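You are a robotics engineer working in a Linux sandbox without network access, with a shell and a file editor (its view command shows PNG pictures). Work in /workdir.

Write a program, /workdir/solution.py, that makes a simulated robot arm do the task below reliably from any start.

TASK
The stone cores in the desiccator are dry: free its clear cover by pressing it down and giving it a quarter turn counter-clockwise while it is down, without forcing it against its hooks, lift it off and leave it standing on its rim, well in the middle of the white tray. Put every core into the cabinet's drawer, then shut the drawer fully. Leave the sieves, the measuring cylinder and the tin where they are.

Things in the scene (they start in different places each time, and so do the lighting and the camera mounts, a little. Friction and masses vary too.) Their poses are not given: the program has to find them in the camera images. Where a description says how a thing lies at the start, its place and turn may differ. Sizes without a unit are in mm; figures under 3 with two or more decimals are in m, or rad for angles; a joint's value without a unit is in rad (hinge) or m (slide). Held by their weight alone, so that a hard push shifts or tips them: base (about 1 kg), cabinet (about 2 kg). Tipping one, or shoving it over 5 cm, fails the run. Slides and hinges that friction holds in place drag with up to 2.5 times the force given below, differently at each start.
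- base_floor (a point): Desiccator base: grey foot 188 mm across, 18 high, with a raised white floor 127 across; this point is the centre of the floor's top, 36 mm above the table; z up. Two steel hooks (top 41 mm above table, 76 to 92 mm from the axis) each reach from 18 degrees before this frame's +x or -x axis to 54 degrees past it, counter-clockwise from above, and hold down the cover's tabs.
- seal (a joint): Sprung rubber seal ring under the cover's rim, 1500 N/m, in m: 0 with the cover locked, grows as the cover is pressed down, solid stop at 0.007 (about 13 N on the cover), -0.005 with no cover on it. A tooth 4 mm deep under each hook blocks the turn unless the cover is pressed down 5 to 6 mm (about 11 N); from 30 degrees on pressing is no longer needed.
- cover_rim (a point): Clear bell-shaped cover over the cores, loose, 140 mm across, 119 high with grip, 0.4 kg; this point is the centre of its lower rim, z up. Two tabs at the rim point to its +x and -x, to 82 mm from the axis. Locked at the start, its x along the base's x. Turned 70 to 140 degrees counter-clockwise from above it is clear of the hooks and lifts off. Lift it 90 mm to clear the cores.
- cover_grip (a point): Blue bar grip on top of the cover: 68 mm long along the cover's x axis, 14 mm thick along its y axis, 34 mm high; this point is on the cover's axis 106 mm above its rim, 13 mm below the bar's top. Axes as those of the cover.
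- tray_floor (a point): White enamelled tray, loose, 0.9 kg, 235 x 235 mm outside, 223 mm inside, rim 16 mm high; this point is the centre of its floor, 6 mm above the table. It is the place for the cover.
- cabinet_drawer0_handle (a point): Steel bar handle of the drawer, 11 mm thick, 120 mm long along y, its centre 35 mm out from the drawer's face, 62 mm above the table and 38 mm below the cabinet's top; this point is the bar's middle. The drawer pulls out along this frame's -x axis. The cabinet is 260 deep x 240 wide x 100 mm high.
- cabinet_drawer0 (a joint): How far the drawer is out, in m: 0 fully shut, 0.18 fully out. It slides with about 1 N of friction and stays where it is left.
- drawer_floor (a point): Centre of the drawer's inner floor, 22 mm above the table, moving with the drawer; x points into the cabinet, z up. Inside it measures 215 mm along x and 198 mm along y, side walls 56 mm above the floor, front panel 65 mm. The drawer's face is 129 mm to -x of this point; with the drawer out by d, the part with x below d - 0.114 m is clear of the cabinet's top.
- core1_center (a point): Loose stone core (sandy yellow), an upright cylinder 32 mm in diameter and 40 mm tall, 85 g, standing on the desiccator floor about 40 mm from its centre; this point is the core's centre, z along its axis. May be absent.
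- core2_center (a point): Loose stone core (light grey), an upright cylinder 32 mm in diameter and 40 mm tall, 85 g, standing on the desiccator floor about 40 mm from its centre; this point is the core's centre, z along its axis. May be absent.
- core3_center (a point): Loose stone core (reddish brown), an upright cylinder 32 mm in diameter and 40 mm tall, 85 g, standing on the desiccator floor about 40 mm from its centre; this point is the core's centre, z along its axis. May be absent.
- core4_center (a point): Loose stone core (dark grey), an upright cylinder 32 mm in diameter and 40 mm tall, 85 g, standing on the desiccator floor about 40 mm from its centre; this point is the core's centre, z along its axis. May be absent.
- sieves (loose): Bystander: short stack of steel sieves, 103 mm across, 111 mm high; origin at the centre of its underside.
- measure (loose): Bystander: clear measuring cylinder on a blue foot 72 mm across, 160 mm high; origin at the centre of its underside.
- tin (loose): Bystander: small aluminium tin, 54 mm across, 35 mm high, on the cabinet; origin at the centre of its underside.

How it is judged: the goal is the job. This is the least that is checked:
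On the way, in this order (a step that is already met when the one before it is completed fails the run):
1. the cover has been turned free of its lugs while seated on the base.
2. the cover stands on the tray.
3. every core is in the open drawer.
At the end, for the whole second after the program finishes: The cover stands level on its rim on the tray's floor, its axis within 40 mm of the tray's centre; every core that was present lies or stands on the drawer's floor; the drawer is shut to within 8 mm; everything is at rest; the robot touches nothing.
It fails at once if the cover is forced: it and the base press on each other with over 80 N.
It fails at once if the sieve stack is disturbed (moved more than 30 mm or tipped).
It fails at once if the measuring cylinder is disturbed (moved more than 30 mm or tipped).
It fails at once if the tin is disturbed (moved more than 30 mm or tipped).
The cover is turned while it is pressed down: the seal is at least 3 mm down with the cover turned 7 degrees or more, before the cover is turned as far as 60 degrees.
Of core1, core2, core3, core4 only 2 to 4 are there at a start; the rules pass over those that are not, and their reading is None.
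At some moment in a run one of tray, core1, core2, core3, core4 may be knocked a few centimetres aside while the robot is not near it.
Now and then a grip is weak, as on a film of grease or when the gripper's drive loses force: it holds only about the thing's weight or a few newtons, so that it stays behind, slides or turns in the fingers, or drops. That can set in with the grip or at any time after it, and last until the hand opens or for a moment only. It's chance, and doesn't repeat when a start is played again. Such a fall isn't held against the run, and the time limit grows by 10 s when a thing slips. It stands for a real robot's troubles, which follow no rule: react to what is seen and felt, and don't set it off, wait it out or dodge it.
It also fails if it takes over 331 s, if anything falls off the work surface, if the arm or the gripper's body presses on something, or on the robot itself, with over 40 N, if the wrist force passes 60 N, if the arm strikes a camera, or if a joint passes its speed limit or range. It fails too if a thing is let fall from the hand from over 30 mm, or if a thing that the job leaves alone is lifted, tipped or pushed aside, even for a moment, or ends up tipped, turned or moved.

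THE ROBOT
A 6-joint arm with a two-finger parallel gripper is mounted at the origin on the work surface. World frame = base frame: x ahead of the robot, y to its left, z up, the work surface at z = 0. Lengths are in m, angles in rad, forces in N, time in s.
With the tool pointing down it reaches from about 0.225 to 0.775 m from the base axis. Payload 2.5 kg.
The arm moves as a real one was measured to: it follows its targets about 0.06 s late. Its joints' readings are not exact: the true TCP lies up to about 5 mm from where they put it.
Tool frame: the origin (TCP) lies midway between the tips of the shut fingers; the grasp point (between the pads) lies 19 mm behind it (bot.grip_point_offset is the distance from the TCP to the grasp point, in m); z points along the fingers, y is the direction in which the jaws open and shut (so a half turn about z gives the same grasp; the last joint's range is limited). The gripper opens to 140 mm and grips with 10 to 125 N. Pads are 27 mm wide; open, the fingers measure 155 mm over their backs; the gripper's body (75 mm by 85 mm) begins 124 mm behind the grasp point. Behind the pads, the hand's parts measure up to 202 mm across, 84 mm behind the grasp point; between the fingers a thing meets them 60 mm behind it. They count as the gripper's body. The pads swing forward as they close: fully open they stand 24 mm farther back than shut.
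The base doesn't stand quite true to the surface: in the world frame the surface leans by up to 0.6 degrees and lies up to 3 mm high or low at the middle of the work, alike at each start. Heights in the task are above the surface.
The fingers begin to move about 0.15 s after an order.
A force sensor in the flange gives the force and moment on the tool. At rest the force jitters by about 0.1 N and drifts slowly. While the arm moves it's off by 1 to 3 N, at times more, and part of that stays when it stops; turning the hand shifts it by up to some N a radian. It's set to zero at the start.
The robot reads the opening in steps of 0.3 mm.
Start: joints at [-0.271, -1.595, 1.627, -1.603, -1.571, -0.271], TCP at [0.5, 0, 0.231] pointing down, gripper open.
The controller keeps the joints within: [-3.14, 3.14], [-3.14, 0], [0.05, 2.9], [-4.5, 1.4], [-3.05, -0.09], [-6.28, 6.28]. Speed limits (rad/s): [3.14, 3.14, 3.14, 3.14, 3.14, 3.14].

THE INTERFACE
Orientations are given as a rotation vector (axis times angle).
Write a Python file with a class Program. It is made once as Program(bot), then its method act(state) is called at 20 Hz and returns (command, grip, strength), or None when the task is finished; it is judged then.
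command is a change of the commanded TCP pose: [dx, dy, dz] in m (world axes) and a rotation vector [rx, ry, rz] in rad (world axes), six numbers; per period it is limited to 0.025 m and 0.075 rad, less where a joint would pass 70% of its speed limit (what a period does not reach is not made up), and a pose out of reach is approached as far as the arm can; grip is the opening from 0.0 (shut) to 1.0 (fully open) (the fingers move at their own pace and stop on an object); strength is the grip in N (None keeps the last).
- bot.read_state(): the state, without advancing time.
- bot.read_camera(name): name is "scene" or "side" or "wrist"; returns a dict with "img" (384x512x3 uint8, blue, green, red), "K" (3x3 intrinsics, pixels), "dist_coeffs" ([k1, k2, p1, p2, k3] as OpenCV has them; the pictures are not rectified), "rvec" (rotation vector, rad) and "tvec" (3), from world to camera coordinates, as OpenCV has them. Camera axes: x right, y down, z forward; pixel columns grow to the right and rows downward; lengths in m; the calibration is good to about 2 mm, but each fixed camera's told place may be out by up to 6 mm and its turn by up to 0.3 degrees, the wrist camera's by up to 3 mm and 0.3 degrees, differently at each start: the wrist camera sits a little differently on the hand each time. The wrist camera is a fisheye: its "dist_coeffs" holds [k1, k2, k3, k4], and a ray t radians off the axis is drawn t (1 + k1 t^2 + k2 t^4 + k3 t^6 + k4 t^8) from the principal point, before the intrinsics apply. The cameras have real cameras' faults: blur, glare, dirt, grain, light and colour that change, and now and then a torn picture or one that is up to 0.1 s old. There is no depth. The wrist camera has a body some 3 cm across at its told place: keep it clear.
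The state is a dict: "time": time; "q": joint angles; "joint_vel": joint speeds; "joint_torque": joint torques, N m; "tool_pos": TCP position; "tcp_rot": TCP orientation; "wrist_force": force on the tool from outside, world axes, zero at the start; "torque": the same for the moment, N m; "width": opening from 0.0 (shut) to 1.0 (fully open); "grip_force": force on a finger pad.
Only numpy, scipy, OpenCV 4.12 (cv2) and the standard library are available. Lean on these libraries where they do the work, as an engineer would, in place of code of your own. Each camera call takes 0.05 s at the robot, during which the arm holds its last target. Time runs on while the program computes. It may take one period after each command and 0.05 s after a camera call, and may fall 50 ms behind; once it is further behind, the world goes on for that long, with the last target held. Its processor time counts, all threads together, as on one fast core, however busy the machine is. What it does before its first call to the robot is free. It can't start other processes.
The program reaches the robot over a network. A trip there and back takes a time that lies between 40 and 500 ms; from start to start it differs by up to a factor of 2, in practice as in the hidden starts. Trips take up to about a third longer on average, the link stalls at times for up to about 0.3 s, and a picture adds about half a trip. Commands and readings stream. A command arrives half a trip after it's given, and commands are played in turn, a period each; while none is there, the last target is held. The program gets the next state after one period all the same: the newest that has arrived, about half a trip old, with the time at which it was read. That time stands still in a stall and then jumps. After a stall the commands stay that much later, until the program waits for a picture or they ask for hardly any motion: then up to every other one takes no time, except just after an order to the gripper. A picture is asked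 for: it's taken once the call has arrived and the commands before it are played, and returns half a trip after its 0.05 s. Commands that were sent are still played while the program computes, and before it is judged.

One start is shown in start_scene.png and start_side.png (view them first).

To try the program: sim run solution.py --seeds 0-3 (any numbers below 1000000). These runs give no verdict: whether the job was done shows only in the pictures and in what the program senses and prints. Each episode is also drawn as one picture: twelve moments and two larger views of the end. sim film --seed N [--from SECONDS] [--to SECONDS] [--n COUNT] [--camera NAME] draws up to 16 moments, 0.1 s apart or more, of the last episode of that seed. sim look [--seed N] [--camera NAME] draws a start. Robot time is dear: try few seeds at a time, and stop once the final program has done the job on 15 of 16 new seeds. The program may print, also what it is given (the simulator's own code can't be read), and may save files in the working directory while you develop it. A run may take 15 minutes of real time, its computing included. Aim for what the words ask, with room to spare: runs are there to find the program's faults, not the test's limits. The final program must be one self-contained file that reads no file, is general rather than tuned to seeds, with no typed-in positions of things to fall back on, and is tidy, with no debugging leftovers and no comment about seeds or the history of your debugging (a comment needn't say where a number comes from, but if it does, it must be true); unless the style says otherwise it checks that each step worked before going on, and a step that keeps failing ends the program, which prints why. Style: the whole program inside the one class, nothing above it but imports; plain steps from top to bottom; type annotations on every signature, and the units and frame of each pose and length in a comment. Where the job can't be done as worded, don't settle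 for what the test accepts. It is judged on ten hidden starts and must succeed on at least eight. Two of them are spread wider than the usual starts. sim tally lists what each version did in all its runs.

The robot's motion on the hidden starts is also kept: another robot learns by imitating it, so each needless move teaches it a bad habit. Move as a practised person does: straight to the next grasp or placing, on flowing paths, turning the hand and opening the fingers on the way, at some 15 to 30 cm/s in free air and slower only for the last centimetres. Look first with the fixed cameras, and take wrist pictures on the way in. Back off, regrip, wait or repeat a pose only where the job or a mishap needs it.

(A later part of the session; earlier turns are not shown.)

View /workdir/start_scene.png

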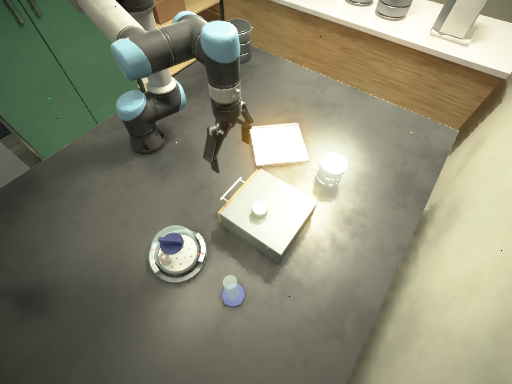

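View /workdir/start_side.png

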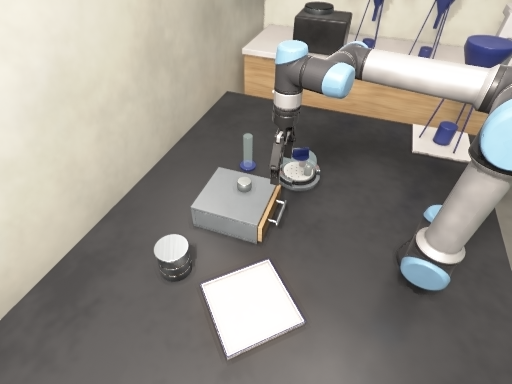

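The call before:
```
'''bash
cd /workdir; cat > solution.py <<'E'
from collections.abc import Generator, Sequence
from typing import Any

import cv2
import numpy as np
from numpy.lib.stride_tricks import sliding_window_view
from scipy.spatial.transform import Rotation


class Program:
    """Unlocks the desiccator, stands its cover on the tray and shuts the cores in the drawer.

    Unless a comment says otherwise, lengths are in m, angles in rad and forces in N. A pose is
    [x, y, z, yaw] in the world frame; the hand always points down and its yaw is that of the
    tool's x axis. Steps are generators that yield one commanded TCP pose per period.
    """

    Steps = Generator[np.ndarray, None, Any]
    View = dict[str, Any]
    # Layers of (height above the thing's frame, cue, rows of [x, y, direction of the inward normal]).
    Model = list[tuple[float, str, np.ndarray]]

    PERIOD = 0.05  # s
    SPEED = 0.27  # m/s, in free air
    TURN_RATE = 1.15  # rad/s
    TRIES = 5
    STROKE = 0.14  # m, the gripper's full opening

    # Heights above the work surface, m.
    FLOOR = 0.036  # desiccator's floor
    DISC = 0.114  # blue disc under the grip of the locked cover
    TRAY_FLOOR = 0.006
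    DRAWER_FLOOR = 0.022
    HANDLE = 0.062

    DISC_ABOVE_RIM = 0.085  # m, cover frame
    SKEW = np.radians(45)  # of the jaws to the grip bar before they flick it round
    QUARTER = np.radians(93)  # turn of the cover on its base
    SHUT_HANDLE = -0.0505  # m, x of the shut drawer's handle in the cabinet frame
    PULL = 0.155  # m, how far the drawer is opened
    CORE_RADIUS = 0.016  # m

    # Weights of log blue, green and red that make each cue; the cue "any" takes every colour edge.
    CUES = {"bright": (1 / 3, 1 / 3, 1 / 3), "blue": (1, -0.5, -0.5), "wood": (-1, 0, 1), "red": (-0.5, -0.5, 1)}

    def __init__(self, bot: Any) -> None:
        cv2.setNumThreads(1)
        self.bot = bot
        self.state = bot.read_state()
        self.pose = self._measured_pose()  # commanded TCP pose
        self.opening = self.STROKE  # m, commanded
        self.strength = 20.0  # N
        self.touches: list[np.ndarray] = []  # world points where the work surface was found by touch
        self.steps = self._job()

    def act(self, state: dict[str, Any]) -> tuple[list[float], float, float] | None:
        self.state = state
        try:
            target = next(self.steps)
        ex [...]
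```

View /workdir/pics/z.png

```text
seed 1: ran (54.28 s, 0.07 s of it while the program computed)
  peaks : {'wrist_N': 17.97, 'joint_speed': 0.48}
    Stopped: the drawer could not be shut
seed 2: ran (50.73 s, 0.14 s of it while the program computed)
  peaks : {'wrist_N': 15.77, 'joint_speed': 0.42}
    Done.
seed 1 drawn, picture: /workdir/pics/film_55_1.png
seed 2 drawn, picture: /workdir/pics/film_55_2.png
2 run

EV 0.6 out 2.0 | 2.9 turn -2 | 6.2 turn 91 | 20.1 cores 3 | 23.8 cores 0 | 29.1 cores 2 | 32.9 cores 1 | 38.3 cores 1 | 42.0 cores 2 | 49.3 out -1.0
touch [(481.5, 396.0, 1.7), (407.0, -420.0, -1.8), (603.8, -6.8, -0.8), (553.8, -5.8, -1.5), (605.2, 63.2, -0.8)]
scores survey:0.43 survey:0.74 survey:0.61 survey:0.57 survey:0.60 survey:0.75 see_handle:0.60 grip_cover:0.55 grip_cover:0.60 see_turn:0.41 disc_ahead:0.44 see_turn:0.44 see_tray:0.51 disc_ahead:0.48 carry_cover:0.51 see_tray:0.49 look_at_cores:0.73 look_at_cores:0.71 look_at_cores:0.72 see_handle:0.67
EV 0.8 out 3.0 | 3.0 turn 1 | 6.9 turn 64 | 8.1 turn 86 | 20.2 cores 3 | 24.1 cores 0 | 29.5 cores 2 | 32.9 cores 1 | 38.2 cores 1 | 41.7 cores 2 | 49.5 out None | 50.4 out None | 51.2 out None | 52.1 out None | 52.9 out None
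touch [(543.5, -274.0, -3.2), (479.0, 318.0, 3.2), (550.0, 107.3, -0.4), (500.1, 109.4, -1.1), (547.1, 37.4, -1.2)]
scores survey:0.41 survey:0.74 survey:0.59 survey:0.33 survey:0.64 survey:0.96 see_handle:0.83 grip_cover:0.65 grip_cover:0.59 see_turn:0.42 disc_ahead:0.48 see_turn:0.52 disc_ahead:0.44 see_turn:0.44 see_tray:0.56 disc_ahead:0.54 carry_cover:0.49 see_tray:0.64 look_at_cores:0.84 look_at_cores:0.81 look_at_cores:0.84 see_handle:0.32 see_handle:0.29 see_handle:0.29 see_handle:0.29 see_handle:0.29
 0.00  35 cover_to_tray/grip_cover/move                              [ 550.  -268.5  179. ]   87 Fz -2.3..3.2 lat 3.1 w 55.9
 2.60   2 cover_to_tray/grip_cover/look/hold                         [ 550.  -268.5  179. ]   87 Fz -0.1..0.9 lat 0.6 w 55.9
 2.69  18 cover_to_tray/grip_cover/unlock/move                       [ 543.5 -274.   120. ]   76 Fz -1.8..1.7 lat 0.5 w 55.9
 3.92  23 cover_to_tray/grip_cover/unlock/press                      [ 543.5 -274.   102.9]   76 Fz -0.9..8.0 lat 4.3 w 55.9
 5.08  28 cover_to_tray/grip_cover/unlock                            [ 543.5 -274.   109.2]  145 Fz 3.7..10.9 lat 14.1 w 12.1
 6.47   2 cover_to_tray/grip_cover/unlock/look/hold                  [ 543.5 -274.   109.2]  145 Fz 4.4..4.6 lat 3.0 w 12.1
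 6.57  17 cover_to_tray/grip_cover/unlock/move                       [ 543.5 -274.   109.2]  174 Fz 3.8..5.5 lat 4.7 w 12.1
 7.72   2 cover_to_tray/grip_cover/unlock/look/hold                  [ 543.5 -274.   109.2]  174 Fz 5.3..5.7 lat 4.1 w 12.1
 7.83  63 cover_to_tray/carry_cover/move                             [470. 324. 151.]  114 Fz -7.9..5.6 lat 4.3 w 12.1
11.28   2 cover_to_tray/carry_cover/look/hold                        [470. 324. 151.]  114 Fz -5.3..-5.2 lat 0.9 w 12.1
11.38  16 cover_to_tray/carry_cover/move                             [479.  318.   97.6]  114 Fz -5.7..-2.4 lat 0.5 w 12.1
12.47  13 cover_to_tray/carry_cover/feel                             [479.  318.   94.2]  114 Fz -3.8..1.3 lat 1.2 w 12.1
13.12   2 cover_to_tray/carry_cover/hold                             [479.  318.   94.2]  114 Fz 6.1..11.4 lat 4.0 w 12.1
13.22   2 cover_to_tray/carry_cover/look/hold                        [479.  318.   94.2]  114 Fz 15.9..18.1 lat 7.3 w 12.1
13.32  40 open_drawer/move                                           [551.5  72.2  50.9]   88 Fz -2.3..3.3 lat 1.5 w 35.9
15.63   4 open_drawer/close/hold                                     [551.5  72.2  50.9]   88 Fz -1.6..-0.4 lat 0.2 w 35.9
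15.83   6 open_drawer/close                                          [551.5  72.2  50.9]   88 Fz -0.4..0.1 lat 0.2 w 17.8
16.13  26 open_drawer/move                                           [399.7  78.6  50.9]   88 Fz -8.3..1.8 lat 4.8 w 9.9
17.43   5 open_drawer/hold                                           [399.7  78.6  50.9]   88 Fz -7.2..-6.4 lat 2.5 w 9.9
17.68  43 cores_to_drawer/look_at_cores/move                         [ 537.8 -314.   130. ]   88 Fz -6.2..2.9 lat 4.7 w 54.0
19.83   2 cores_to_drawer/look_at_cores/look/hold                    [ 537.8 -314.   130. ]   88 Fz -0.2..0.2 lat 0.9 w 54.0
19.93  20 cores_to_drawer/move                                       [ 507.5 -305.    44.8]   88 Fz -1.7..2.4 lat 0.7 w 54.0
21.23   4 cores_to_drawer/close/hold                                 [ 507.5 -305.    44.8]   88 Fz -0.8..0.3 lat 0.2 w 54.0
21.43   5 cores_to_drawer/close                                      [ 507.5 -305.    44.8]   88 Fz 0.5..2.5 lat 5.5 w 35.9
21.68  41 cores_to_drawer/store_core/move                            [544.8 -17.6 135. ]  178 Fz -3.9..3.4 lat 1.1 w 30.7
23.72   2 cores_to_drawer/store_core/look/hold                       [544.8 -17.6 135. ]  178 Fz -1.2..-0.5 lat 0.9 w 30.7
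23.83  27 cores_to_drawer/store_core/move                            [550.  107.3  39.6]  178 Fz -2.6..1.1 lat 1.3 w 30.7
25.48  29 cores_to_drawer/store_core/feel                            [550.  107.3  33.6]  178 Fz -1.7..2.6 lat 1.8 w 30.7
26.93   3 cores_to_drawer/store_core/hold                            [550.  107.3  33.6]  178 Fz 5.6..9.4 lat 3.2 w 30.7
27.08  40 cores_to_drawer/look_at_cores/move                         [ 576.5 -249.9  130. ]  178 Fz -1.8..10.8 lat 2.7 w 54.0
29.07   2 cores_to_drawer/look_at_cores/look/hold                    [ 576.5 -249.9  130. ]  178 Fz -0.5..-0.2 lat 0.9 w 54.0
29.18  19 cores_to_drawer/move                                       [ 566.5 -241.    44.8]  178 Fz -1.5..1.7 lat 0.8 w 54.0
30.46   4 cores_to_drawer/close/hold                                 [ 566.5 -241.    44.8]  178 Fz -1.3..0.3 lat 0.2 w 54.0
30.66   5 cores_to_drawer/close                                      [ 566.5 -241.    44.8]  178 Fz -0.2..0.5 lat 6.3 w 35.9
30.91  32 cores_to_drawer/store_core/move                            [494.8 -15.5 135. ]  178 Fz -3.3..1.8 lat 1.2 w 30.7
32.50   2 cores_to_drawer/store_core/look/hold                       [494.8 -15.5 135. ]  178 Fz -1.5..-1.2 lat 1.2 w 30.7
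32.61  27 cores_to_drawer/store_core/move                            [500.1 109.4  37.8]  178 Fz -3.0..1.1 lat 1.6 w 30.7
34.27  27 cores_to_drawer/store_core/feel                            [500.1 109.4  32.9]  178 Fz -1.1..6.8 lat 3.1 w 30.7
35.62   3 cores_to_drawer/store_core/hold                            [500.1 109.4  32.9]  178 Fz 9.6..12.2 lat 3.0 w 30.7
35.77  41 cores_to_drawer/look_at_cores/move                         [ 580.5 -250.9  130. ]  178 Fz -2.4..12.6 lat 2.8 w 54.0
37.81   2 cores_to_drawer/look_at_cores/look/hold                    [ 580.5 -250.9  130. ]  178 Fz -0.1..0.5 lat 0.5 w 54.0
37.92  22 cores_to_drawer/move                                       [ 511.5 -248.    44.9]  178 Fz -0.6..1.8 lat 1.1 w 54.0
39.33   4 cores_to_drawer/close/hold                                 [ 511.5 -248.    44.9]  178 Fz -0.7..-0.1 lat 0.3 w 54.0
39.52   5 cores_to_drawer/close                                      [ 511.5 -248.    44.9]  178 Fz 0.3..0.8 lat 0.3 w 37.8
39.77  31 cores_to_drawer/store_core/move                            [544.8 -17.6 135. ]  178 Fz -3.3..2.1 lat 0.9 w 30.7
41.33   2 cores_to_drawer/store_core/look/hold                       [544.8 -17.6 135. ]  178 Fz -0.3..2.0 lat 1.4 w 30.7
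41.42  22 cores_to_drawer/store_core/move                            [547.1  37.4  37.4]  178 Fz -1.9..2.8 lat 1.3 w 30.7
42.83  24 cores_to_drawer/store_core/feel                            [547.1  37.4  32.8]  178 Fz -1.9..4.3 lat 2.8 w 30.7
44.02   3 cores_to_drawer/store_core/hold                            [547.1  37.4  32.8]  178 Fz 6.7..11.3 lat 3.2 w 30.7
44.17  54 shut_drawer/move                                           [530.6  73.1  51.3]  178 Fz -3.3..12.3 lat 4.9 w 54.0
46.88  29 shut_drawer/feel                                           [539.5  72.7  51.3]  178 Fz 1.6..3.9 lat 6.6 w 54.0
48.33  15 shut_drawer/look_at_drawer/move                            [505.1  74.2 130. ]  178 Fz -2.0..8.9 lat 15.0 w 54.0
49.08   2 shut_drawer/look_at_drawer/look/hold                       [505.1  74.2 130. ]  178 Fz 1.7..1.7 lat 0.5 w 54.0
49.17  10 shut_drawer/look_at_drawer/move                            [488.1  71.2 130. ]  178 Fz -0.7..1.1 lat 0.4 w 54.0
49.98   2 shut_drawer/look_at_drawer/look/hold                       [488.1  71.2 130. ]  178 Fz -0.0..0.5 lat 0.6 w 54.0
50.08   9 shut_drawer/look_at_drawer/move                            [488.1  71.2 130. ]  178 Fz 0.2..1.3 lat 0.4 w 54.0
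50.83   2 shut_drawer/look_at_drawer/look/hold                       [488.1  71.2 130. ]  178 Fz 0.9..1.0 lat 0.3 w 54.0
50.92   9 shut_drawer/look_at_drawer/move                            [488.1  71.2 130. ]  178 Fz 0.8..1.3 lat 0.3 w 54.0
51.67   2 shut_drawer/look_at_drawer/look/hold                       [488.1  71.2 130. ]  178 Fz 1.1..1.4 lat 0.3 w 54.0
51.77   9 shut_drawer/look_at_drawer/move                            [488.1  71.2 130. ]  178 Fz 0.8..1.2 lat 0.3 w 54.0
52.52   2 shut_drawer/look_at_drawer/look/hold                       [488.1  71.2 130. ]  178 Fz 1.0..1.1 lat 0.2 w 54.0
52.62   1                                                            [488.1  71.2 130. ]  178 Fz 1.0..1.0 lat 0.2 w 54.0
```

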